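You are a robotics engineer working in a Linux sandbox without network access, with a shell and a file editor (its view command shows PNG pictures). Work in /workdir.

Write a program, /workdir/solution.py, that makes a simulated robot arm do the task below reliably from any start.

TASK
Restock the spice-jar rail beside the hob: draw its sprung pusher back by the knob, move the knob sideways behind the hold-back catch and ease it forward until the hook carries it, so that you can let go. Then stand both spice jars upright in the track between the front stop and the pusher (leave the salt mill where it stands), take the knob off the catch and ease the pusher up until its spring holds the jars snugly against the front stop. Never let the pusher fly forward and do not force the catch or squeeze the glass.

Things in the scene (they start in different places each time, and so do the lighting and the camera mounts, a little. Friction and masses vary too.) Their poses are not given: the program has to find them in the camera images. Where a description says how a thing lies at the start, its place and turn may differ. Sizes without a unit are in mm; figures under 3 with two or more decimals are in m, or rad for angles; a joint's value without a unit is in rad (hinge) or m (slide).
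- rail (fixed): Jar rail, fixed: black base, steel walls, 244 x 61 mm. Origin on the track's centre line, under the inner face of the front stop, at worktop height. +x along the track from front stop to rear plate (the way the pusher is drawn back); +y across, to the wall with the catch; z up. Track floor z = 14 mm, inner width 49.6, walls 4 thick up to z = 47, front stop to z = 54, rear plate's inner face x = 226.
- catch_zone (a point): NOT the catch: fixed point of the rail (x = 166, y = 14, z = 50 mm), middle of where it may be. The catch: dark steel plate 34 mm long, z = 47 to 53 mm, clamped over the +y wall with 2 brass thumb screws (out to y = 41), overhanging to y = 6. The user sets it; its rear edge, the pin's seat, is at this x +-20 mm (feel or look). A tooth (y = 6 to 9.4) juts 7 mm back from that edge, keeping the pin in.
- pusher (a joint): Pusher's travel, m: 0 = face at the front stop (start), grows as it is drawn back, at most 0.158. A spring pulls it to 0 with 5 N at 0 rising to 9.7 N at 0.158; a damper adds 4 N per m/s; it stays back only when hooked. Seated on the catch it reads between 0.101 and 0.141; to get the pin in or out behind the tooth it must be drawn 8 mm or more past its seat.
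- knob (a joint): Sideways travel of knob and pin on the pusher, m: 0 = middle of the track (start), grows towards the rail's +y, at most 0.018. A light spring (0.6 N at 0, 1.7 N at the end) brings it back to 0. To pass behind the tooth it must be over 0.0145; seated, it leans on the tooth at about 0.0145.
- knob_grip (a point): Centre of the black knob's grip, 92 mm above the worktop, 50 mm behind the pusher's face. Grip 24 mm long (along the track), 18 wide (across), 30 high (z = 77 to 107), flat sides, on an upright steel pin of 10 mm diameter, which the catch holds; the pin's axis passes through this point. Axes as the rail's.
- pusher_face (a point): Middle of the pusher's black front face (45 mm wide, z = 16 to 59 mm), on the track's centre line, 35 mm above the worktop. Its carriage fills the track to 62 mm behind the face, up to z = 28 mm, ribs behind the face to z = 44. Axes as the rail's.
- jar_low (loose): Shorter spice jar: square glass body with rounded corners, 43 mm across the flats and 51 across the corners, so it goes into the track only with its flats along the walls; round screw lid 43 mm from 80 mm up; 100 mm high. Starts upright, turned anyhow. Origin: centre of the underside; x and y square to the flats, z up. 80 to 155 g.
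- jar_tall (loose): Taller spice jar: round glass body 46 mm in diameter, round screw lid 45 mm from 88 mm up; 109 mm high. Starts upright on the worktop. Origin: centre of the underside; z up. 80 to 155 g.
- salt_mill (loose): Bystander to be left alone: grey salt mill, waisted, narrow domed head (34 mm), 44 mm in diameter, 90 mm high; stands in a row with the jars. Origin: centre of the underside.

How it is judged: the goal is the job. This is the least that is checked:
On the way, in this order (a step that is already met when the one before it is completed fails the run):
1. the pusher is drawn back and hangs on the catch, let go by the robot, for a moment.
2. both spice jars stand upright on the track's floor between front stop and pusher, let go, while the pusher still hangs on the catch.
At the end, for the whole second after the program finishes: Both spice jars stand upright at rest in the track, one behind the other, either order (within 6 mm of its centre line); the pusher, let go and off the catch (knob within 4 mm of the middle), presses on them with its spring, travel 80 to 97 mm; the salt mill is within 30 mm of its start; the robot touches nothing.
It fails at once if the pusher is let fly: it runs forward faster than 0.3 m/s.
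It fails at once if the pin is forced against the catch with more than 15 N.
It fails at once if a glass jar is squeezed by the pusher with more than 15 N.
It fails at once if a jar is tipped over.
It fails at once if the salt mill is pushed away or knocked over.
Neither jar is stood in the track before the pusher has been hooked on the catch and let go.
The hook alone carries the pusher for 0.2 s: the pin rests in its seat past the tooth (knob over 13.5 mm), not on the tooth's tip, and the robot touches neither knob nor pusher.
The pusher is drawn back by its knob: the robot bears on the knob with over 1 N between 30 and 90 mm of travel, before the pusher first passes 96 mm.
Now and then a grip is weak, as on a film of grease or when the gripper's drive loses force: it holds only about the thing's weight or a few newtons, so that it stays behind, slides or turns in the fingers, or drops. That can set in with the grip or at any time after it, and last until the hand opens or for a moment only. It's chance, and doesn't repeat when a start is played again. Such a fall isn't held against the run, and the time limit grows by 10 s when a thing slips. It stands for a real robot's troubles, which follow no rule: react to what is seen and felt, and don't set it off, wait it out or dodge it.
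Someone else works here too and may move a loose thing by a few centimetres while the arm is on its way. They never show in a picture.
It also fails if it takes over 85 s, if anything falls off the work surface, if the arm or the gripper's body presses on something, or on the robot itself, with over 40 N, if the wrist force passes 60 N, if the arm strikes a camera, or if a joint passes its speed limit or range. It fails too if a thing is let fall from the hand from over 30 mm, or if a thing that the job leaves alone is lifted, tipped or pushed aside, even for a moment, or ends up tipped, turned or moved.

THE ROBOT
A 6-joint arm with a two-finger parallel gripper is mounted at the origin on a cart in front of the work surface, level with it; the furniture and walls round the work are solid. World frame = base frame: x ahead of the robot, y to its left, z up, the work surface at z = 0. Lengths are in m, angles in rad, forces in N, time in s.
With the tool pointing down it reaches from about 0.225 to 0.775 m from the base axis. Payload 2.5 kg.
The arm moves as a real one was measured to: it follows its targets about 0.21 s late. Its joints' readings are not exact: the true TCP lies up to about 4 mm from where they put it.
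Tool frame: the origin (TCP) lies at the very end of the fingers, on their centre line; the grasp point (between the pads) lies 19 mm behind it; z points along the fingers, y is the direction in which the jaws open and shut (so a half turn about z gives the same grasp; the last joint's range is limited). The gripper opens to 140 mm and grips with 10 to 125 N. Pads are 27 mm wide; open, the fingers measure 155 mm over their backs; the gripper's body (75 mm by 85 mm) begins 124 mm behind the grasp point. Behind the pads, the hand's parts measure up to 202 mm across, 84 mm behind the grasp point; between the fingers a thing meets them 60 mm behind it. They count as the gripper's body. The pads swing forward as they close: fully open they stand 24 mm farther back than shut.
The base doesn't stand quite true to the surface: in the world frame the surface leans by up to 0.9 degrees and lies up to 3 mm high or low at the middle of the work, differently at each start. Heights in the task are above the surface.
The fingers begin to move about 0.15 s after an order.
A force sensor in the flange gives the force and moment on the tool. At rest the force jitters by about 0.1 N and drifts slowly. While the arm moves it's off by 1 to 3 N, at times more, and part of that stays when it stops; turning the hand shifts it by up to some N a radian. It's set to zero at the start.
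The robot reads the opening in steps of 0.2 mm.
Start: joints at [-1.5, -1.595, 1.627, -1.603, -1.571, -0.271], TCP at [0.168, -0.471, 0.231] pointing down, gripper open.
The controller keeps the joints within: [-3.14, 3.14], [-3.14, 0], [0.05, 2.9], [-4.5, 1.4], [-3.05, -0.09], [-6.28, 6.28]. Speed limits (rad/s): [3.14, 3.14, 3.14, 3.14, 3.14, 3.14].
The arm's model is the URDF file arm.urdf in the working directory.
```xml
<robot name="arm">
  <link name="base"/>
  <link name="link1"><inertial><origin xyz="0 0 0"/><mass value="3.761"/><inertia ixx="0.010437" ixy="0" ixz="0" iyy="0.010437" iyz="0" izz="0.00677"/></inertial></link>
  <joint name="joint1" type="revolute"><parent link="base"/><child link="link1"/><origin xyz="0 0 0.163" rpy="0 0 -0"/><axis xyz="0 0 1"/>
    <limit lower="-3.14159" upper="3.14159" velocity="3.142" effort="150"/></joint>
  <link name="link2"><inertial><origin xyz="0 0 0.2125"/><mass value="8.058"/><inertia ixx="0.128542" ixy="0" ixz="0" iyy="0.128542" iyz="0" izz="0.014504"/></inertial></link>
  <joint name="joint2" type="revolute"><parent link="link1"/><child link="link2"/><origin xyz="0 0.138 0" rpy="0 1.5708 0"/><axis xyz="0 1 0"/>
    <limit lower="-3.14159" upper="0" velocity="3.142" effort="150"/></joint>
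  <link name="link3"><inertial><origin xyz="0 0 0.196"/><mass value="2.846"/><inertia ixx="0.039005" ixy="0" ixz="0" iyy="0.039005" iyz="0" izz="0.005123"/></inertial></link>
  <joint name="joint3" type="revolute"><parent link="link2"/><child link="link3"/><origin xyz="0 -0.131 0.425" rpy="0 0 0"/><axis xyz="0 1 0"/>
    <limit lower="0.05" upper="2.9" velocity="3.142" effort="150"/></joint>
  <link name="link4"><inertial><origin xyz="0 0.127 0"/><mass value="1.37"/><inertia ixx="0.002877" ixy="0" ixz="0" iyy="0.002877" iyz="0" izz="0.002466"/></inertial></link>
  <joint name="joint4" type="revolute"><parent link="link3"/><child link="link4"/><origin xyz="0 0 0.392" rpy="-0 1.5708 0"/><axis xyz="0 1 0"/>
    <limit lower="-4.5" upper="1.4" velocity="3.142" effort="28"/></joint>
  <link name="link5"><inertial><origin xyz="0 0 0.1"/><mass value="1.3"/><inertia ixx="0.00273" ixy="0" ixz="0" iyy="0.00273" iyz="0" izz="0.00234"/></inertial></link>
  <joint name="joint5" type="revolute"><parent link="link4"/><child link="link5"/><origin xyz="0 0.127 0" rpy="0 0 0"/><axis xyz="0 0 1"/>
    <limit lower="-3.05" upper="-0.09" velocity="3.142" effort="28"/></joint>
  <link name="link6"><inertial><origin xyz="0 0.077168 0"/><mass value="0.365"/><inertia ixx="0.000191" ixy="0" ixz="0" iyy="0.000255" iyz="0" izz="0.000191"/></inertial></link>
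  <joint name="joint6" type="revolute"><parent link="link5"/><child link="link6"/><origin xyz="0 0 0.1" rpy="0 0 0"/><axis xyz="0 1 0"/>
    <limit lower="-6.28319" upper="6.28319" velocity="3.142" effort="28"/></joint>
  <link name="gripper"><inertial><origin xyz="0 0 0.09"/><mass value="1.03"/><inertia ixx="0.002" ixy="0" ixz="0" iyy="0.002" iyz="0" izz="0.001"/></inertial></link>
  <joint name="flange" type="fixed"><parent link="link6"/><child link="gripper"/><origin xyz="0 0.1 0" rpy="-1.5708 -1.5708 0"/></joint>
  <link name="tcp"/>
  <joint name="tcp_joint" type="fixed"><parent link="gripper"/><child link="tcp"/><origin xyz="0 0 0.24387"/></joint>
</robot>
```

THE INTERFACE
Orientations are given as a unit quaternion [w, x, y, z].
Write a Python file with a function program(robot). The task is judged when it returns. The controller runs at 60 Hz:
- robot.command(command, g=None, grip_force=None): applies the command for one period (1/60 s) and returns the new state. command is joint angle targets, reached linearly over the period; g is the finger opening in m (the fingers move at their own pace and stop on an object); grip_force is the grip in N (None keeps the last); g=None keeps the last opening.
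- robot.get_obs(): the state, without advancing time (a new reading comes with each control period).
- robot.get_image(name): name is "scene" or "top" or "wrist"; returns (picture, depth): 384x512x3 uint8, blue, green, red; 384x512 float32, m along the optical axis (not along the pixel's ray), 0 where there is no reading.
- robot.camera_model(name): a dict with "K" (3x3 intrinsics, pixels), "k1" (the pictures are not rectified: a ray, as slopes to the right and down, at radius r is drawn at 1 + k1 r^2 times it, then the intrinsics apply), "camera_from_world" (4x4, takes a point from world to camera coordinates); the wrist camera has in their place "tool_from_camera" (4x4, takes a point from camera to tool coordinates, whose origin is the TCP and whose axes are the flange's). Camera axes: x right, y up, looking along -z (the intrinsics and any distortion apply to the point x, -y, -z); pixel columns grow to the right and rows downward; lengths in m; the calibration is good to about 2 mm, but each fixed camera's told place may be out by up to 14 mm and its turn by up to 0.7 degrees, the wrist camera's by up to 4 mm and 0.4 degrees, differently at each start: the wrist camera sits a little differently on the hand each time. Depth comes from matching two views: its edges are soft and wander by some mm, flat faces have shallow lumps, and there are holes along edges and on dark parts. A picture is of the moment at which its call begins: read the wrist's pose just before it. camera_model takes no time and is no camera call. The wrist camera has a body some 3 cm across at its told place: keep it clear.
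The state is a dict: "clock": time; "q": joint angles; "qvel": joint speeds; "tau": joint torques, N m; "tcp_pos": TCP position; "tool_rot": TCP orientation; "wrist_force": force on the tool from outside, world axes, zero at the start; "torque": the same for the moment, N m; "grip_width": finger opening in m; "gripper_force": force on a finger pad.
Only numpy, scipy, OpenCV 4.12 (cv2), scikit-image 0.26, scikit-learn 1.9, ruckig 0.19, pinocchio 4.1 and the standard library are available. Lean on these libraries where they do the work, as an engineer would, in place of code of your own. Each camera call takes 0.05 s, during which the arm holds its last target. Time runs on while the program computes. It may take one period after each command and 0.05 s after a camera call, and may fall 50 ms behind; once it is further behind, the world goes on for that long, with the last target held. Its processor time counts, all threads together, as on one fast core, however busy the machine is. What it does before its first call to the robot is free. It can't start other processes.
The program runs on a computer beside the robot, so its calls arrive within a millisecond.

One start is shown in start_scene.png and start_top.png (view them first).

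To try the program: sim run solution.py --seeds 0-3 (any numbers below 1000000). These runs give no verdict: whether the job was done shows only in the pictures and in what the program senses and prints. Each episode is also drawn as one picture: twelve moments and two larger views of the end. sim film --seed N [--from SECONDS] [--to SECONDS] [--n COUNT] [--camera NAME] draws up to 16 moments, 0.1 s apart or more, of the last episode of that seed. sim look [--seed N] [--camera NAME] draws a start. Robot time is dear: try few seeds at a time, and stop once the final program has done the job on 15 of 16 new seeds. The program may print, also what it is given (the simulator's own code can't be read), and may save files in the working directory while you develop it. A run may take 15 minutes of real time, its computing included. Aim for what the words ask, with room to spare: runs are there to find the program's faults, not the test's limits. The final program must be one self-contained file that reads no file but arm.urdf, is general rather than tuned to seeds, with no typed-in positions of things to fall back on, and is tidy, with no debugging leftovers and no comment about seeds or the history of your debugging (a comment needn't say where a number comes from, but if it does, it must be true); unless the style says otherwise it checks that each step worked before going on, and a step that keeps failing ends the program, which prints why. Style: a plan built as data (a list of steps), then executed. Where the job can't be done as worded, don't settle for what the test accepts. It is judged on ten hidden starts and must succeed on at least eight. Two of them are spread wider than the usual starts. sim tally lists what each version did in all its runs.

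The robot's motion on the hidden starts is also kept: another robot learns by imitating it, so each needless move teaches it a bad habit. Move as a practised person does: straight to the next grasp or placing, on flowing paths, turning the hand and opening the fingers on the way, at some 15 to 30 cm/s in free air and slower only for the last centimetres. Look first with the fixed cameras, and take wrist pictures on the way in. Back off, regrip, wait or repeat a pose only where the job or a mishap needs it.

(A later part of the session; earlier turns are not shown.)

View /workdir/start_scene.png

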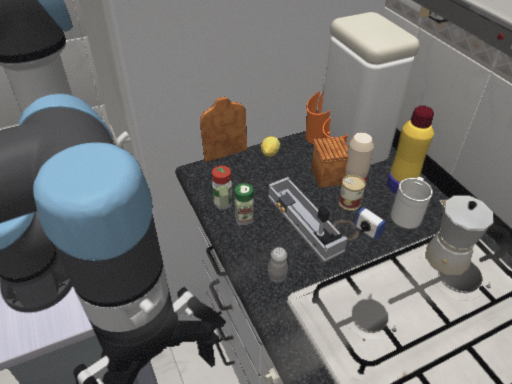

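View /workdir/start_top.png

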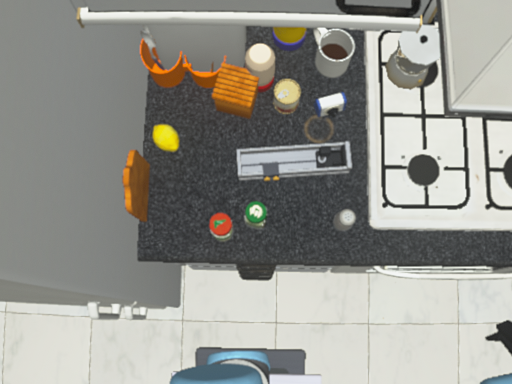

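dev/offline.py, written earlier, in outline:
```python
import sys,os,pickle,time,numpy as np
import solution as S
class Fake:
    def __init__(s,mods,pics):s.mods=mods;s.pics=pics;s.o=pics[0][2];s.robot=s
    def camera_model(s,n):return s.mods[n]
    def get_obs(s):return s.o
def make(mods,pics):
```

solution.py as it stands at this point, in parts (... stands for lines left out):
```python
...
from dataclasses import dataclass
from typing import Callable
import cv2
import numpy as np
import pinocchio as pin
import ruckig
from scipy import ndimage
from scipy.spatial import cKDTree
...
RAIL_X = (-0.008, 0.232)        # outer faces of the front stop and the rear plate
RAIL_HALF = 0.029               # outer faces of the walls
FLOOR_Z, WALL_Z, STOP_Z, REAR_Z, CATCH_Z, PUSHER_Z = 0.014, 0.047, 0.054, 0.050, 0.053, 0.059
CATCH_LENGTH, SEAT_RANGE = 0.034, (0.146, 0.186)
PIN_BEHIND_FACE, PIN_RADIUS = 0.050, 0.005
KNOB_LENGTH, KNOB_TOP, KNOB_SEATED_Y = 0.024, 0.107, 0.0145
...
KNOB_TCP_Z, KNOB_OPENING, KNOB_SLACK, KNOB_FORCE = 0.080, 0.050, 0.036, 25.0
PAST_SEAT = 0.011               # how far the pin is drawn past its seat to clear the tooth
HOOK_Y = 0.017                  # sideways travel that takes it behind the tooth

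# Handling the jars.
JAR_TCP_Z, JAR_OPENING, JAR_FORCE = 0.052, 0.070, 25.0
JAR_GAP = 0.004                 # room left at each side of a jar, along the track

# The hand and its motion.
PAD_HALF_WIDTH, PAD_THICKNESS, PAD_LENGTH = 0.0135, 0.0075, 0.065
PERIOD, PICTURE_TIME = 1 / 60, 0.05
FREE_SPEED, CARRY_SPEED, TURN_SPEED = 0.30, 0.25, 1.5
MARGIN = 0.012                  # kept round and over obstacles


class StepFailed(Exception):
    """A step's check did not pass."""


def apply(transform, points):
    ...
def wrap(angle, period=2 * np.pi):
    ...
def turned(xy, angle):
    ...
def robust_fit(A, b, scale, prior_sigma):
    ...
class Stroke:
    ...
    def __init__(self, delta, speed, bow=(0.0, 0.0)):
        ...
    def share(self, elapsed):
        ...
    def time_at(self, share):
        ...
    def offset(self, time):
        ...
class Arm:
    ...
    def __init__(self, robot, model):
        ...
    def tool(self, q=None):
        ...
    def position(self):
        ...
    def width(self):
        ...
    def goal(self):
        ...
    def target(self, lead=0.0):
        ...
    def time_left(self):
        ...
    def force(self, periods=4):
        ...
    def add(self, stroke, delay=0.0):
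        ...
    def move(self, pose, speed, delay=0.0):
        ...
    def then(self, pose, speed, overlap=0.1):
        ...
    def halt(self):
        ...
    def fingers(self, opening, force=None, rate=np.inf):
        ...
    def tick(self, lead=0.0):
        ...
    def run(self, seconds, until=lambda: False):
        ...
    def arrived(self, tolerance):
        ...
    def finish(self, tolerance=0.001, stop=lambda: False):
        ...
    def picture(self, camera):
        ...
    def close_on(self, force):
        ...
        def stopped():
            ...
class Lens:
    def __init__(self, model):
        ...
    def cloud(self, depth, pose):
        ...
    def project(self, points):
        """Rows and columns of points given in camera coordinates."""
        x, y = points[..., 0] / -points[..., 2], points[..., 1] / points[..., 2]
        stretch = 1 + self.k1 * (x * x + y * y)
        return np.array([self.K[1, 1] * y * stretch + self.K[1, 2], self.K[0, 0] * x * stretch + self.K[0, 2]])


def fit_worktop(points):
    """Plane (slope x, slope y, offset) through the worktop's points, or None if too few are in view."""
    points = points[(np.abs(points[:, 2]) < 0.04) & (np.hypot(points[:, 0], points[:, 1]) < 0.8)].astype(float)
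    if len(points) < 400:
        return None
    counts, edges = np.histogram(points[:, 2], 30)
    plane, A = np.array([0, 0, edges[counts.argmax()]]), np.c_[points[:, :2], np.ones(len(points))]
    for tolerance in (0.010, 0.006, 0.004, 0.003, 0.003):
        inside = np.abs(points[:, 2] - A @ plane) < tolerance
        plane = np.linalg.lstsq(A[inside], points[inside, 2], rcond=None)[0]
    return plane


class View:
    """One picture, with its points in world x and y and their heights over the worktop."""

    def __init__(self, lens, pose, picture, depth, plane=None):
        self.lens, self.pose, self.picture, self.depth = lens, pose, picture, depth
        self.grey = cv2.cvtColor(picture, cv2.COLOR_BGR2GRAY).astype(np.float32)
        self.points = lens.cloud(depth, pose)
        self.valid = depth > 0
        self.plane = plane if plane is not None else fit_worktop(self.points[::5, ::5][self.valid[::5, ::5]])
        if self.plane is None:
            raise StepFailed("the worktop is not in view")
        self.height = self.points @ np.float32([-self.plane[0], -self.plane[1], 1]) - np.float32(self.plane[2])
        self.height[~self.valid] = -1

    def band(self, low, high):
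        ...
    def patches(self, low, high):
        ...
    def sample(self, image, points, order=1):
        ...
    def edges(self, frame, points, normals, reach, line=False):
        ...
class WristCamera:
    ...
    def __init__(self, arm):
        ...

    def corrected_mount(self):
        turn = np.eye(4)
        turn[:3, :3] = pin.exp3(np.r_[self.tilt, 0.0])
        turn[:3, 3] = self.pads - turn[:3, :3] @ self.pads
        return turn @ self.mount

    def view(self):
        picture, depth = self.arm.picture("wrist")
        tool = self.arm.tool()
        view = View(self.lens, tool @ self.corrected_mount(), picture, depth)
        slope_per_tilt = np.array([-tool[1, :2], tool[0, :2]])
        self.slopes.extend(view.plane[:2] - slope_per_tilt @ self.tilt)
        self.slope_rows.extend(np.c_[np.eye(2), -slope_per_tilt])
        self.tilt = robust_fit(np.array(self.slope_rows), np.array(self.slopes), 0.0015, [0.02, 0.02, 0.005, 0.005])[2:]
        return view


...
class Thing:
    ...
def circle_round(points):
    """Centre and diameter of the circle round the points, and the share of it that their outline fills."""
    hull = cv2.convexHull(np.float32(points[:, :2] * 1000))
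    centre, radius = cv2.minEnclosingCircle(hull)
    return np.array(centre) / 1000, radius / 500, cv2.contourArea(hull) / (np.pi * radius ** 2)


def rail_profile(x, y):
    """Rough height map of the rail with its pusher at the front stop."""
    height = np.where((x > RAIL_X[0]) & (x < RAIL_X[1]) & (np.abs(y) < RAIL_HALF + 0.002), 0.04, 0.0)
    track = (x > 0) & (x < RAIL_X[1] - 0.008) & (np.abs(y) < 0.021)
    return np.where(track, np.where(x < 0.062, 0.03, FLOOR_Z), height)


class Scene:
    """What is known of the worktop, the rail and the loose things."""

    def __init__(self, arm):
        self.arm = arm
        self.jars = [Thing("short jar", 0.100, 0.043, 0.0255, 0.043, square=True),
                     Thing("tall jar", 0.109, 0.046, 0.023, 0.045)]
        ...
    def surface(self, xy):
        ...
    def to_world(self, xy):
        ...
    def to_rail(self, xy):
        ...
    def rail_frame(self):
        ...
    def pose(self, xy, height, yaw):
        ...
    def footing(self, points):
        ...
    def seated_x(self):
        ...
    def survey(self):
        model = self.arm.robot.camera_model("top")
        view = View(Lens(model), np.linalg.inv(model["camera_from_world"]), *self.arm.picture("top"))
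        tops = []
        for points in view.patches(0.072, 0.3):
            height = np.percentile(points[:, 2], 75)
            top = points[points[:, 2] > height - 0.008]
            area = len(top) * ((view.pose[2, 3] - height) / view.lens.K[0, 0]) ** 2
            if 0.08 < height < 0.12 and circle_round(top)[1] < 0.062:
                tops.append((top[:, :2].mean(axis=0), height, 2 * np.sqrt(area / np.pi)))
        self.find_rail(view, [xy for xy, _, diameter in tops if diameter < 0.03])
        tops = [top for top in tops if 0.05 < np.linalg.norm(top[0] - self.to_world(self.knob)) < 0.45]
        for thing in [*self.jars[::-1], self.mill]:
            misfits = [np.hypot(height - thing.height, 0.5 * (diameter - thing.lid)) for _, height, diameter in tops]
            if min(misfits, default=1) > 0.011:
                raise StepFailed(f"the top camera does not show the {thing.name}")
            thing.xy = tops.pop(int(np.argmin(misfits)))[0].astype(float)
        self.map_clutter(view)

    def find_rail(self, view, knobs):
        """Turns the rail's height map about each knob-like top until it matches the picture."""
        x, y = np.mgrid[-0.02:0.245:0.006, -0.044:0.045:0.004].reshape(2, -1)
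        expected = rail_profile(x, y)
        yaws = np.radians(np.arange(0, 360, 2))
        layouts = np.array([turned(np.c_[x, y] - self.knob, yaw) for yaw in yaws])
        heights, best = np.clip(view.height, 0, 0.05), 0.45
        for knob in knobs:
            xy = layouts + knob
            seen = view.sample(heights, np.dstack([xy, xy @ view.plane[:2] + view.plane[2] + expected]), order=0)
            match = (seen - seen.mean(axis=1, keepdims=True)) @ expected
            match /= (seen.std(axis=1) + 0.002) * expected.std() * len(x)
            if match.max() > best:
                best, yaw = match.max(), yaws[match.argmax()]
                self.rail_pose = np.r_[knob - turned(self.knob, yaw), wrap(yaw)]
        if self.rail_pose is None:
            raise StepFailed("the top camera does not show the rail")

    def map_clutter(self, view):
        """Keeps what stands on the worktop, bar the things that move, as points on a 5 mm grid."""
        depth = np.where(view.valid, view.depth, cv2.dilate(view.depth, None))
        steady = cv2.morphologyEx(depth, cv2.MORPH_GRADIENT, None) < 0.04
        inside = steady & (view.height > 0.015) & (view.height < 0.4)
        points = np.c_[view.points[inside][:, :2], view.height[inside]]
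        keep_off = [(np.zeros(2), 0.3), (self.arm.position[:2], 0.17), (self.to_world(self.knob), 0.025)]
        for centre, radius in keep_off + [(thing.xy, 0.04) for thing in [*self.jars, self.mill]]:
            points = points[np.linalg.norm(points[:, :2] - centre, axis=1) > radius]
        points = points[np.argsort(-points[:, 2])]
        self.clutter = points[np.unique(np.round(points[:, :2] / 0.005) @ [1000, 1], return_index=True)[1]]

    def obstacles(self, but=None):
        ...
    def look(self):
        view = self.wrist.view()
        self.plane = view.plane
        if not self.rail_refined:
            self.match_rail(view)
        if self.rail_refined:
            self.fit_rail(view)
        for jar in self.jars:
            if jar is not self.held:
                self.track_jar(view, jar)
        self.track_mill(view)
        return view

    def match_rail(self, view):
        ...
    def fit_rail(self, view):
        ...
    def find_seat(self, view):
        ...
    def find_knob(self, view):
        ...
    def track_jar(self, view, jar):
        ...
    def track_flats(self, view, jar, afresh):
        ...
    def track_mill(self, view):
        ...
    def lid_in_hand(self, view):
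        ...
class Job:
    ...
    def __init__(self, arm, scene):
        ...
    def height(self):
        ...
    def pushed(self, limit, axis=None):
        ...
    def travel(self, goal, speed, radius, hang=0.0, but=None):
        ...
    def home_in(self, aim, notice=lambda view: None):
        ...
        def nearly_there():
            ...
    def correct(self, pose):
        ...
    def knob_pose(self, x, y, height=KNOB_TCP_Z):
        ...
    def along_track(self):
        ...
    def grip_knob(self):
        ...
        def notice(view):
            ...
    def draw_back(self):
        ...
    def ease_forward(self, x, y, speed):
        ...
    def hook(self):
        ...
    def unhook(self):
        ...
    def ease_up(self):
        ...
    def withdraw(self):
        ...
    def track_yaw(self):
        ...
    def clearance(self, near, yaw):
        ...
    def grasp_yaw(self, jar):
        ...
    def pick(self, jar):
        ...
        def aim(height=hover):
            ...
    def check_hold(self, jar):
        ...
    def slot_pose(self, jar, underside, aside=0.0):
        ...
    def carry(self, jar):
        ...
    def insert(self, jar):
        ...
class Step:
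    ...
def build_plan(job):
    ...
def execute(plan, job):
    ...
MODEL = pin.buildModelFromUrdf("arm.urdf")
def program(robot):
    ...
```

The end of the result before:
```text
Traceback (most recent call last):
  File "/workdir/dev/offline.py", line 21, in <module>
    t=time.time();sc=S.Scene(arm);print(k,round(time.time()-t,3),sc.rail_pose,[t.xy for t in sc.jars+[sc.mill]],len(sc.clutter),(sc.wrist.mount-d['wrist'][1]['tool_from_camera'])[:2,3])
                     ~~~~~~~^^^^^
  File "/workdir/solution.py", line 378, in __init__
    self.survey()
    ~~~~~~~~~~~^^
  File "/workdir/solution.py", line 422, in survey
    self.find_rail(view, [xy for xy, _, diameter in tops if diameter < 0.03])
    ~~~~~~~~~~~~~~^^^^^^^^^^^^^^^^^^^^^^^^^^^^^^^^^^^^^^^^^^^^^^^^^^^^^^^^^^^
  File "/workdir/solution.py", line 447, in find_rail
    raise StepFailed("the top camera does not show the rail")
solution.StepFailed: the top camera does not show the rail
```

```bash
cd /workdir; cat > dev/t1.py <<'E'
from offline import *
for k in range(6):
    d=pickle.load(open(f'dev/data/g{k}.pkl','rb'));(im,dep),m=d['top']
    view=S.View(S.Lens(m),np.linalg.inv(m['camera_from_world']),im,dep);print(view.plane)
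    for points in view.patches(0.072, 0.3):
        height = np.percentile(points[:, 2], 75)
        top = points[points[:, 2] > height - 0.008]
        area = len(top) * ((view.pose[2, 3] - height) / view.lens.K[0, 0]) ** 2
        print('  ',top[:,:2].mean(0),round(height,4),round(2*np.sqrt(area/np.pi),4),S.circle_round(top)[1:])
E
python3 dev/t1.py
```

```text
[0.0098 0.0072 0.0037]
   [ 0.8208 -0.3402] 0.1933 0.0685 (0.10404747009277343, 0.6438212156027486)
   [ 0.8891 -0.0784] 0.1005 0.0212 (0.07728601837158203, 0.3859877288865306)
   [ 0.8856 -0.1739] 0.089 0.027 (0.1085335693359375, 0.5083109726702231)
   [ 0.8304 -0.1719] 0.0846 0.0251 (0.06860962677001953, 0.3755229537284202)
   [ 0.6064 -0.0709] 0.1037 0.0164 (0.017674795150756838, 0.7857713511299107)
   [ 0.5171 -0.0811] 0.1005 0.0358 (0.03863392639160156, 0.8884073489036272)
   [ 0.4807 -0.1767] 0.1074 0.0372 (0.04075526428222656, 0.8390478793627848)
   [0.476 0.05 ] 0.0879 0.0267 (0.028937198638916015, 0.8701872143298244)
   [ 0.1943 -0.0026] 0.2278 0.0366 (0.11695963287353515, 0.29396833384374865)
[-0.0109  0.0006  0.0011]
   [ 0.8027 -0.3268] 0.1929 0.0658 (0.09578131103515625, 0.7147117879579853)
   [ 0.872  -0.0652] 0.0936 0.017 (0.05531279373168945, 0.36784562215152744)
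   [ 0.8694 -0.1663] 0.087 0.0239 (0.07152811431884766, 0.4169017317790389)
   [ 0.8149 -0.1551] 0.0826 0.0255 (0.06980215454101563, 0.3958051216960067)
   [ 0.6045 -0.0579] 0.1031 0.0169 (0.020948490142822265, 0.6693412541052176)
   [ 0.5096 -0.1137] 0.1007 0.0373 (0.04295448303222656, 0.789906943715105)
   [0.4652 0.0662] 0.1103 0.0407 (0.043873031616210936, 0.8771226100606393)
   [ 0.4303 -0.0271] 0.0895 0.0258 (0.030638240814208986, 0.6917953262416111)
   [0.289  0.3006] 0.203 0.0149 (0.03360305404663086, 0.08810185425465589)
   [ 0.2281 -0.4211] 0.285 0.0086 (0.0162304630279541, 0.49929524398604264)
   [0.1737 0.0187] 0.2376 0.0394 (0.11439190673828124, 0.28667364947869983)
[0.0046 0.0035 0.0032]
   [ 0.8165 -0.3489] 0.1933 0.0693 (0.09556349182128906, 0.7675376793338025)
   [ 0.8721 -0.0773] 0.1035 0.0179 (0.08310237121582031, 0.49380639040195695)
   [ 0.887  -0.1779] 0.0892 0.0261 (0.07227960205078125, 0.2905726255140912)
   [ 0.8247 -0.1759] 0.0847 0.0259 (0.06874289703369141, 0.3880042021041509)
   [ 0.6242 -0.1261] 0.1046 0.017 (0.02077350616455078, 0.6433198238905249)
   [0.5718 0.0871] 0.1106 0.04 (0.04432601547241211, 0.855156649626596)
   [ 0.4886 -0.1384] 0.101 0.038 (0.041908515930175784, 0.8391366591262407)
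   [0.4787 0.1326] 0.0887 0.027 (0.02958584213256836, 0.8120107886519333)
   [ 0.2391 -0.4364] 0.2894 0.0076 (0.00993085479736328, 0.4518518956261758)
   [0.1978 0.0073] 0.225 0.0374 (0.10178362274169922, 0.26892414141672033)
[ 0.0181 -0.008  -0.0069]
   [ 0.8069 -0.3496] 0.1938 0.0651 (0.09010855865478516, 0.7089025648749115)
   [ 0.8756 -0.1925] 0.0857 0.0228 (0.08294335174560546, 0.3153461781483692)
   [ 0.8758 -0.0861] 0.093 0.0155 (0.0498399772644043, 0.25945136466626517)
   [ 0.8204 -0.1841] 0.0854 0.0253 (0.06840393829345703, 0.3533971800530534)
   [ 0.6128 -0.1657] 0.1042 0.0183 (0.020465810775756835, 0.7648734549929985)
   [0.4882 0.0566] 0.1101 0.0391 (0.04279080581665039, 0.85809904763251)
   [ 0.4531 -0.1991] 0.0868 0.0275 (0.03170804023742676, 0.7600387259803275)
   [0.4224 0.0106] 0.1034 0.0357 (0.0392835693359375, 0.8204111716140395)
   [ 0.1905 -0.007 ] 0.2318 0.0367 (0.12037400817871094, 0.2793454527941769)
[-0.0064 -0.0041 -0.0051]
   [ 0.8008 -0.3383] 0.1934 0.0667 (0.11077063751220703, 0.5989320747390308)
   [ 0.865  -0.1749] 0.0886 0.0244 (0.11025537872314453, 0.4520724068500447)
   [ 0.8589 -0.0746] 0.1033 0.0131 (0.07011405181884765, 0.42615196278736966)
   [ 0.8116 -0.1708] 0.0855 0.0267 (0.07068336486816407, 0.416629565184391)
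   [ 0.6219 -0.0771] 0.1025 0.0161 (0.01698244857788086, 0.8412200554471213)
   [ 0.5295 -0.1528] 0.1091 0.0386 (0.042753196716308596, 0.8688072542437735)
   [0.5438 0.1364] 0.102 0.036 (0.040841842651367186, 0.8328383846665391)
   [ 0.4684 -0.0107] 0.0883 0.0259 (0.027924280166625976, 0.8376564671929725)
   [ 0.2276 -0.4308] 0.2879 0.0084 (0.017651466369628905, 0.263546445218742)
   [0.292  0.2934] 0.1765 0.0156 (0.025524696350097655, 0.16936933884543337)
   [0.177  0.0149] 0.2348 0.0364 (0.08107556915283202, 0.18655137342625225)
[ 0.0045  0.0058 -0.0151]
   [ 0.8112 -0.3475] 0.1935 0.0665 (0.09501875305175782, 0.7311083363458167)
   [ 0.8838 -0.1817] 0.0868 0.029 (0.09468118286132812, 0.320238274807325)
   [ 0.8812 -0.0869] 0.1012 0.0198 (0.05967544555664062, 0.2919661510211979)
   [ 0.8199 -0.18  ] 0.0854 0.0235 (0.0666128921508789, 0.3517121483601759)
   [ 0.608  -0.1388] 0.1032 0.0166 (0.018384782791137696, 0.8012234778006065)
   [ 0.4981 -0.0151] 0.1016 0.0361 (0.04081850433349609, 0.8398372598492777)
   [ 0.4839 -0.1882] 0.109 0.0384 (0.041445571899414065, 0.916432349343864)
   [ 0.4231 -0.0479] 0.0897 0.0258 (0.02858540725708008, 0.8098028342997591)
   [0.2951 0.4008] 0.2681 0.0103 (0.07786000061035156, 0.01757433213387236)
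   [0.2945 0.3439] 0.2402 0.0075 (0.041175426483154295, 0.021829380608260795)
   [ 0.1882 -0.0001] 0.2264 0.0321 (0.11133670806884766, 0.2701136832905469)
```

```bash
cd /workdir; cat > dev/t1.py <<'E'
from offline import *
from solution import *
for k in range(6):
    d=pickle.load(open(f'dev/data/g{k}.pkl','rb'));(im,dep),m=d['top']
    view=S.View(S.Lens(m),np.linalg.inv(m['camera_from_world']),im,dep)
    x, y = np.mgrid[-0.02:0.245:0.006, -0.044:0.045:0.004].reshape(2, -1)
    expected = rail_profile(x, y)
    yaws = np.radians(np.arange(0, 360, 2))
    layouts = np.array([turned(np.c_[x, y] - [.05,0], yaw) for yaw in yaws])
    heights=np.clip(view.height, 0, 0.05)
    for points in view.patches(0.072, 0.3):
        height = np.percentile(points[:, 2], 75)
        top = points[points[:, 2] > height - 0.008]
        if not(.08<height<.12 and circle_round(top)[1]<.062):continue
        xy=layouts+top[:,:2].mean(0)
        seen = view.sample(heights, np.dstack([xy, xy @ view.plane[:2] + view.plane[2] + expected]), order=0)
        match = (seen - seen.mean(axis=1, keepdims=True)) @ expected
        match /= (seen.std(axis=1) + 0.002) * expected.std() * len(x)
        print(k,top[:,:2].mean(0),match.max(),match.argmax()*2)
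E
python3 dev/t1.py
```

```text
0 [ 0.6064 -0.0709] 0.4411071295042855 78
0 [ 0.5171 -0.0811] 0.2280500841236754 154
0 [ 0.4807 -0.1767] 0.29127561504346866 156
0 [0.476 0.05 ] 0.24644821789029783 200
1 [ 0.872  -0.0652] 0.14614862475155457 176
1 [ 0.6045 -0.0579] 0.47060723047282155 94
1 [ 0.5096 -0.1137] 0.30397194633946467 178
1 [0.4652 0.0662] 0.28387135689208826 208
1 [ 0.4303 -0.0271] 0.2272085993828815 226
2 [ 0.6242 -0.1261] 0.44034532320291386 78
2 [0.5718 0.0871] 0.3513375247538679 202
2 [ 0.4886 -0.1384] 0.28760943299255654 134
2 [0.4787 0.1326] 0.2398154216216011 242
3 [ 0.8758 -0.0861] 0.16219601461938035 176
3 [ 0.6128 -0.1657] 0.41919122737601233 88
3 [0.4882 0.0566] 0.28611553903776715 212
3 [ 0.4531 -0.1991] 0.24933777086955417 124
3 [0.4224 0.0106] 0.26841883431968605 164
4 [ 0.6219 -0.0771] 0.4424428012821729 78
4 [ 0.5295 -0.1528] 0.319630797524852 152
4 [0.5438 0.1364] 0.3096023948547922 192
4 [ 0.4684 -0.0107] 0.22649950837664207 248
5 [ 0.8812 -0.0869] 0.21864649206364098 178
5 [ 0.608  -0.1388] 0.46854142299528534 82
5 [ 0.4981 -0.0151] 0.27229627954210933 216
5 [ 0.4839 -0.1882] 0.31385202455780836 152
5 [ 0.4231 -0.0479] 0.2213497876904071 134
```

```bash
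cd /workdir; python3 - <<'E'
import re
s=open('solution.py').read()
a=s.index('def rail_profile');b=s.index('class Scene:')
s=s[:a]+s[b:]
a=s.index('    def find_rail');b=s.index('    def map_clutter')
s=s[:a]+'''    def find_rail(self, view, knobs):
        """Turns the rail's outline about each knob-like top until it covers what is raised in the picture."""
        x, y = np.mgrid[-0.025:0.25:0.006, -0.052:0.053:0.004].reshape(2, -1)
        outline = (x > RAIL_X[0]) & (x < RAIL_X[1]) & (np.abs(y) < RAIL_HALF + 0.002)
        yaws = np.radians(np.arange(0, 360, 2))
        layouts = np.array([turned(np.c_[x, y] - self.knob, yaw) for yaw in yaws])
        raised, best = np.clip(view.height / FLOOR_Z, 0, 1), 0.4
        for knob in knobs:
            xy = layouts + knob
            seen = view.sample(raised, np.dstack([xy, xy @ view.plane[:2] + view.plane[2] + WALL_Z / 2]), order=0)
            match = seen[:, outline].mean(axis=1) - seen[:, ~outline].mean(axis=1)
            if match.max() > best:
                best, yaw = match.max(), yaws[match.argmax()]
                self.rail_pose = np.r_[knob - turned(self.knob, yaw), wrap(yaw)]
        print("match", best)
        if self.rail_pose is None:
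            raise StepFailed("the top camera does not show the rail")

'''+s[b:]
s=s.replace("tops.append((top[:, :2].mean(axis=0), height, 2 * np.sqrt(area / np.pi)))","tops.append((top[:, :2].mean(axis=0), height, 2 * np.sqrt(area / np.pi) + SOFT_EDGE))")
s=s.replace("if diameter < 0.03])","if diameter < 0.036])")
s=s.replace("MARGIN = 0.012 ","SOFT_EDGE = 0.0065              # what the top camera's soft depth edges take off a diameter\nMARGIN = 0.012 ")
open('solution.py','w').write(s)
E
python3 dev/offline.py
```

```text
match 0.6641544
0 0.201 [ 0.5943 -0.1194  1.3265] [array([ 0.5171, -0.0811]), array([ 0.4807, -0.1767]), array([0.476, 0.05 ])] 4041 [ 0.0023 -0.001 ]
match 0.66568804
1 0.195 [ 0.608  -0.1078  1.6406] [array([ 0.5096, -0.1137]), array([0.4652, 0.0662]), array([ 0.4303, -0.0271])] 3992 [0.0006 0.0024]
match 0.6695914
2 0.146 [ 0.6121 -0.1746  1.3265] [array([ 0.4886, -0.1384]), array([0.5718, 0.0871]), array([0.4787, 0.1326])] 4142 [ 0.0015 -0.0015]
match 0.6284165
3 0.186 [ 0.6111 -0.2157  1.5359] [array([0.4224, 0.0106]), array([0.4882, 0.0566]), array([ 0.4531, -0.1991])] 4088 [-0.001  -0.0004]
match 0.6392568
4 0.149 [ 0.6115 -0.1261  1.3614] [array([0.5438, 0.1364]), array([ 0.5295, -0.1528]), array([ 0.4684, -0.0107])] 4178 [-0.0016 -0.0004]
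match 0.67905587
5 0.183 [ 0.6011 -0.1883  1.4312] [array([ 0.4981, -0.0151]), array([ 0.4839, -0.1882]), array([ 0.4231, -0.0479])] 4172 [-0.0037 -0.0013]
match 0.67959166
0.024 [ 0.4177 -0.288   0.1932] [ 0.6147 -0.1744  1.3614] [-0.0006  0.0001] [0.0051 0.0096] [] [array([ 0.4839, -0.1409]), None, array([0.4709, 0.1301])] 68
0.024 [ 0.5035 -0.2231  0.1801] [ 0.6133 -0.176   1.3739] [ 0.0011 -0.0002] [0.0114 0.0003] [0.18] [None, None, None] 68
0.029 [ 0.5672 -0.1749  0.1701] [ 0.6139 -0.1751  1.3777] [ 0.0012 -0.0008] [0.0068 0.0032] [0.1798] [array([ 0.4851, -0.1397]), array([0.5682, 0.0859]), None] 68
0.022 [ 0.61   -0.1422  0.1633] [ 0.6139 -0.1748  1.3764] [ 0.0001 -0.0012] [0.0047 0.0063] [0.1798] [None, array([0.5676, 0.0864]), None] 68
0.021 [ 0.6305 -0.1266  0.16  ] [ 0.6142 -0.1746  1.3774] [-0.0005 -0.0011] [0.004  0.0049] [0.1796] [None, None, None] 68
0.021 [ 0.6444 -0.048   0.1351] [ 0.6142 -0.174   1.3758] [-0.0009 -0.0006] [0.0023 0.0115] [] [None, None, None] 68
0.03 [ 0.6271 -0.1461  0.15  ] [ 0.6148 -0.176   1.3732] [-0.0042  0.0031] [0.0118 0.0027] [0.1761] [array([ 0.485 , -0.1413]), None, None] 68
0.027 [ 0.6066 -0.0536  0.158 ] [ 0.6145 -0.1759  1.3752] [-0.0028  0.0035] [0.0062 0.0035] [0.1791] [array([ 0.4849, -0.1412]), None, None] 66
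0.032 [0.5871 0.0301 0.1652] [ 0.6149 -0.1753  1.375 ] [-0.0019  0.0043] [0.0083 0.0039] [0.1792] [array([ 0.4854, -0.1404]), array([0.5698, 0.0847]), None] 66
0.023 [0.5732 0.0865 0.17  ] [ 0.6155 -0.175   1.3755] [-0.0017  0.0047] [0.0099 0.0032] [0.1796] [None, array([0.5701, 0.085 ]), array([0.477 , 0.1309])] 66
0.03 [ 0.5403 -0.0029  0.1702] [ 0.6148 -0.1759  1.374 ] [-0.0017  0.0048] [0.0096 0.0025] [0.1792] [array([ 0.485 , -0.1409]), array([0.5694, 0.0841]), None] 68
0.028 [ 0.5095 -0.0834  0.1701] [ 0.6144 -0.1766  1.3744] [-0.0016  0.0047] [0.0086 0.002 ] [] [array([ 0.4853, -0.1414]), None, None] 68
0.026 [ 0.4879 -0.1375  0.17  ] [ 0.6139 -0.1769  1.3736] [-0.0016  0.0045] [0.0084 0.0014] [] [array([ 0.4846, -0.1417]), None, None] 68
match 0.6464946
0.024 [ 0.4061 -0.2513  0.1931] [ 0.608  -0.1081  1.6406] [0.0004 0.0005] [-0.0113 -0.0019] [] [array([ 0.5206, -0.135 ]), array([0.4761, 0.0461]), array([ 0.4411, -0.049 ])] 40
0.033 [ 0.4875 -0.1738  0.1801] [ 0.6216 -0.1307  1.6454] [0.0015 0.001 ] [-0.0098 -0.0028] [0.1596] [array([ 0.5217, -0.1346]), array([0.4769, 0.0459]), None] 44
0.031 [ 0.5478 -0.1161  0.1702] [ 0.6225 -0.13    1.6466] [0.0006 0.0003] [-0.0099 -0.0006] [0.1596] [array([ 0.5229, -0.1346]), None, array([ 0.4434, -0.0479])] 44
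0.02 [ 0.5885 -0.077   0.1633] [ 0.6224 -0.1297  1.645 ] [ 0.0002 -0.0001] [-0.0109 -0.0013] [0.1592] [None, None, array([ 0.4434, -0.0476])] 44
0.021 [ 0.6079 -0.0583  0.16  ] [ 0.6227 -0.1298  1.6462] [-0.     -0.0003] [-0.0113 -0.0017] [0.1598] [None, None, array([ 0.443 , -0.0486])] 44
0.033 [0.601  0.0212 0.1351] [ 0.623  -0.1288  1.6471] [ 0.0001 -0.0007] [-0.011  -0.0013] [0.1592] [array([ 0.5236, -0.133 ]), None, None] 44
0.028 [ 0.6097 -0.0781  0.15  ] [ 0.6234 -0.1295  1.6459] [-0.0022  0.0023] [-0.0053 -0.0009] [0.1593] [array([ 0.5244, -0.1339]), None, array([ 0.4439, -0.048 ])] 44
0.028 [ 0.5705 -0.0925  0.1581] [ 0.6225 -0.1302  1.6453] [-0.0026  0.0026] [-0.0077 -0.0043] [0.1593] [array([ 0.5238, -0.1338]), None, array([ 0.4445, -0.0482])] 44
0.027 [ 0.5349 -0.1053  0.1653] [ 0.622  -0.1306  1.6451] [-0.0026  0.0026] [-0.0085 -0.0049] [0.1593] [array([ 0.5232, -0.1347]), None, None] 44
0.027 [ 0.5108 -0.1138  0.17  ] [ 0.6219 -0.1307  1.646 ] [-0.0027  0.0024] [-0.0087 -0.0054] [0.1591] [array([ 0.5235, -0.1353]), None, None] 42
0.029 [ 0.4927 -0.0424  0.1701] [ 0.6221 -0.13    1.645 ] [-0.0026  0.0025] [-0.0083 -0.0041] [] [array([ 0.5238, -0.1339]), array([0.4771, 0.0455]), array([ 0.4428, -0.048 ])] 44
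0.03 [0.4758 0.0222 0.1701] [ 0.6222 -0.1295  1.6447] [-0.0026  0.0026] [-0.008  -0.0039] [0.1596] [array([ 0.5236, -0.1336]), array([0.4777, 0.0473]), array([ 0.4429, -0.0474])] 46
0.023 [0.4638 0.0657 0.17  ] [ 0.6225 -0.129   1.6458] [-0.0026  0.0028] [-0.0076 -0.0037] [0.1597] [None, array([0.4776, 0.0475]), array([ 0.4432, -0.0467])] 46
```

```bash
cd /workdir; python3 - <<'E'
s=open('solution.py').read()
a=s.index('def fit_worktop');b=s.index('class View:')
s=s[:a]+'''def fit_worktop(points, shades, centre, radius):
    """Plane (slope x, slope y, offset) through the low points round the centre that share the commonest shade."""
    low = (np.abs(points[:, 2]) < 0.04) & (np.linalg.norm(points[:, :2] - centre, axis=1) < radius)
    if low.sum() < 300:
        raise StepFailed("the worktop is not in view")
    shade = np.median(shades[low])
    points = points[low & (shades > shade / 1.8) & (shades < shade * 1.8)].astype(float)
    plane, A = np.array([0, 0, np.median(points[:, 2])]), np.c_[points[:, :2], np.ones(len(points))]
    for tolerance in (0.010, 0.006, 0.004, 0.003, 0.003):
        inside = np.abs(points[:, 2] - A @ plane) < tolerance
        plane = np.linalg.lstsq(A[inside], points[inside, 2], rcond=None)[0]
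    return plane


'''+s[b:]
s=s.replace("def __init__(self, lens, pose, picture, depth, plane=None):","def __init__(self, lens, pose, picture, depth, centre, radius):")
a=s.index('        self.plane = plane if');b=s.index('        self.height = self.points @')
s=s[:a]+'''        some = self.valid[::4, ::4]
        self.plane = fit_worktop(self.points[::4, ::4][some], self.grey[::4, ::4][some], centre, radius)
'''+s[b:]
s=s.replace("def view(self):","def view(self, centre):").replace("tool @ self.corrected_mount(), picture, depth)","tool @ self.corrected_mount(), picture, depth, centre, 0.25)")
s=s.replace('*self.arm.picture("top"))','*self.arm.picture("top"), (0, 0), REACH)')
s=s.replace("self.wrist.view()","self.wrist.view(self.to_world([np.mean(RAIL_X), 0.0]))")
s=s.replace("PERIOD, PICTURE_TIME =","REACH = 0.775\nPERIOD, PICTURE_TIME =")
open('solution.py','w').write(s)
E
python3 dev/offline.py | tail -28
```

```text
match 0.66067624
0.016 [ 0.4177 -0.288   0.1932] [ 0.6147 -0.1744  1.3614] [-0.0006  0.0002] [0.0034 0.0101] [] [array([ 0.4837, -0.1408]), None, array([0.4708, 0.1301])] 68
0.016 [ 0.5035 -0.2231  0.1801] [ 0.6132 -0.1752  1.3742] [-0.0011  0.0001] [0.0028 0.0099] [0.1797] [None, None, None] 68
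0.019 [ 0.5672 -0.1749  0.1701] [ 0.6134 -0.175   1.3763] [-0.0012 -0.0006] [0.0028 0.0099] [0.1797] [array([ 0.4846, -0.1394]), array([0.5677, 0.0863]), None] 68
0.014 [ 0.61   -0.1422  0.1633] [ 0.6135 -0.175   1.375 ] [-0.0017 -0.001 ] [0.0017 0.0102] [0.1798] [None, array([0.5678, 0.0858]), None] 68
0.014 [ 0.6305 -0.1266  0.16  ] [ 0.6137 -0.1748  1.3755] [-0.0016 -0.001 ] [0.0015 0.0096] [0.1797] [None, None, None] 68
0.014 [ 0.6444 -0.048   0.1351] [ 0.6142 -0.1742  1.3759] [-0.0014 -0.0014] [0.0021 0.0102] [] [None, None, None] 68
0.019 [ 0.6271 -0.1461  0.15  ] [ 0.6147 -0.1757  1.3733] [-0.0061  0.0016] [0.0093 0.0064] [0.176] [array([ 0.4848, -0.1409]), None, None] 68
0.018 [ 0.6066 -0.0536  0.158 ] [ 0.6141 -0.1755  1.3753] [-0.0064  0.0022] [0.0045 0.005 ] [0.1791] [array([ 0.4846, -0.1409]), None, None] 66
0.021 [0.5871 0.0301 0.1652] [ 0.6142 -0.175   1.3751] [-0.0063  0.0026] [0.0045 0.0054] [0.1792] [array([ 0.4846, -0.1401]), array([0.569, 0.085]), None] 66
0.015 [0.5732 0.0865 0.17  ] [ 0.6144 -0.175   1.3757] [-0.0062  0.0029] [0.0054 0.0055] [0.18] [None, array([0.5691, 0.0854]), array([0.4766, 0.1306])] 66
0.019 [ 0.5403 -0.0029  0.1702] [ 0.6138 -0.1755  1.3742] [-0.0062  0.003 ] [0.0048 0.0045] [0.1792] [array([ 0.4839, -0.1405]), array([0.5684, 0.0845]), None] 68
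0.018 [ 0.5095 -0.0834  0.1701] [ 0.6133 -0.1763  1.374 ] [-0.0063  0.0029] [0.0037 0.0036] [] [array([ 0.4843, -0.141 ]), None, None] 68
0.017 [ 0.4879 -0.1375  0.17  ] [ 0.6129 -0.1765  1.3731] [-0.0063  0.0027] [0.0032 0.0032] [] [array([ 0.4835, -0.1413]), None, None] 68
match 0.63024336
0.019 [ 0.4061 -0.2513  0.1931] [ 0.608  -0.1081  1.6406] [0.0005 0.0006] [-0.0121 -0.0021] [] [array([ 0.5206, -0.135 ]), array([0.476 , 0.0461]), array([ 0.441, -0.049])] 40
0.025 [ 0.4875 -0.1738  0.1801] [ 0.6216 -0.1306  1.6457] [0.0007 0.    ] [-0.0109 -0.0016] [0.1596] [array([ 0.5216, -0.1345]), array([0.4767, 0.046 ]), None] 44
0.019 [ 0.5478 -0.1161  0.1702] [ 0.6222 -0.1301  1.6467] [ 0.0006 -0.    ] [-0.0115 -0.0014] [0.1595] [array([ 0.5226, -0.1348]), None, array([ 0.4431, -0.048 ])] 44
0.013 [ 0.5885 -0.077   0.1633] [ 0.6224 -0.1297  1.6452] [ 0.0007 -0.0003] [-0.0114 -0.0012] [0.1591] [None, None, array([ 0.4434, -0.0476])] 44
0.014 [ 0.6079 -0.0583  0.16  ] [ 0.6226 -0.1296  1.6461] [ 0.0009 -0.0003] [-0.0115 -0.0012] [0.1597] [None, None, array([ 0.443 , -0.0485])] 44
0.02 [0.601  0.0212 0.1351] [ 0.623  -0.1286  1.6471] [ 0.0011 -0.0007] [-0.0111 -0.0004] [0.1592] [array([ 0.5236, -0.1328]), None, None] 44
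0.018 [ 0.6097 -0.0781  0.15  ] [ 0.6236 -0.1294  1.6458] [-0.002   0.0021] [-0.0046 -0.0009] [0.1593] [array([ 0.5246, -0.1338]), None, array([ 0.4441, -0.0479])] 44
0.018 [ 0.5705 -0.0925  0.1581] [ 0.6225 -0.1301  1.6455] [-0.0026  0.0027] [-0.0077 -0.0039] [0.1593] [array([ 0.5238, -0.1337]), None, array([ 0.4445, -0.0481])] 44
0.016 [ 0.5349 -0.1053  0.1653] [ 0.622  -0.1306  1.6449] [-0.0027  0.0026] [-0.0087 -0.0051] [0.1593] [array([ 0.5231, -0.1347]), None, None] 44
0.016 [ 0.5108 -0.1138  0.17  ] [ 0.6219 -0.1307  1.6461] [-0.0027  0.0025] [-0.0088 -0.005 ] [0.1591] [array([ 0.5235, -0.1352]), None, None] 42
0.017 [ 0.4927 -0.0424  0.1701] [ 0.6221 -0.1301  1.6449] [-0.0027  0.0026] [-0.0084 -0.0043] [] [array([ 0.5237, -0.134 ]), array([0.4771, 0.0455]), array([ 0.4428, -0.0482])] 44
0.019 [0.4758 0.0222 0.1701] [ 0.6222 -0.1295  1.6449] [-0.0027  0.0027] [-0.008 -0.004] [0.1594] [array([ 0.5236, -0.1336]), array([0.4777, 0.0473]), array([ 0.4429, -0.0474])] 46
0.016 [0.4638 0.0657 0.17  ] [ 0.6225 -0.1291  1.6458] [-0.0027  0.0029] [-0.0078 -0.0039] [0.1597] [None, array([0.4776, 0.0475]), array([ 0.4432, -0.0468])] 46
```

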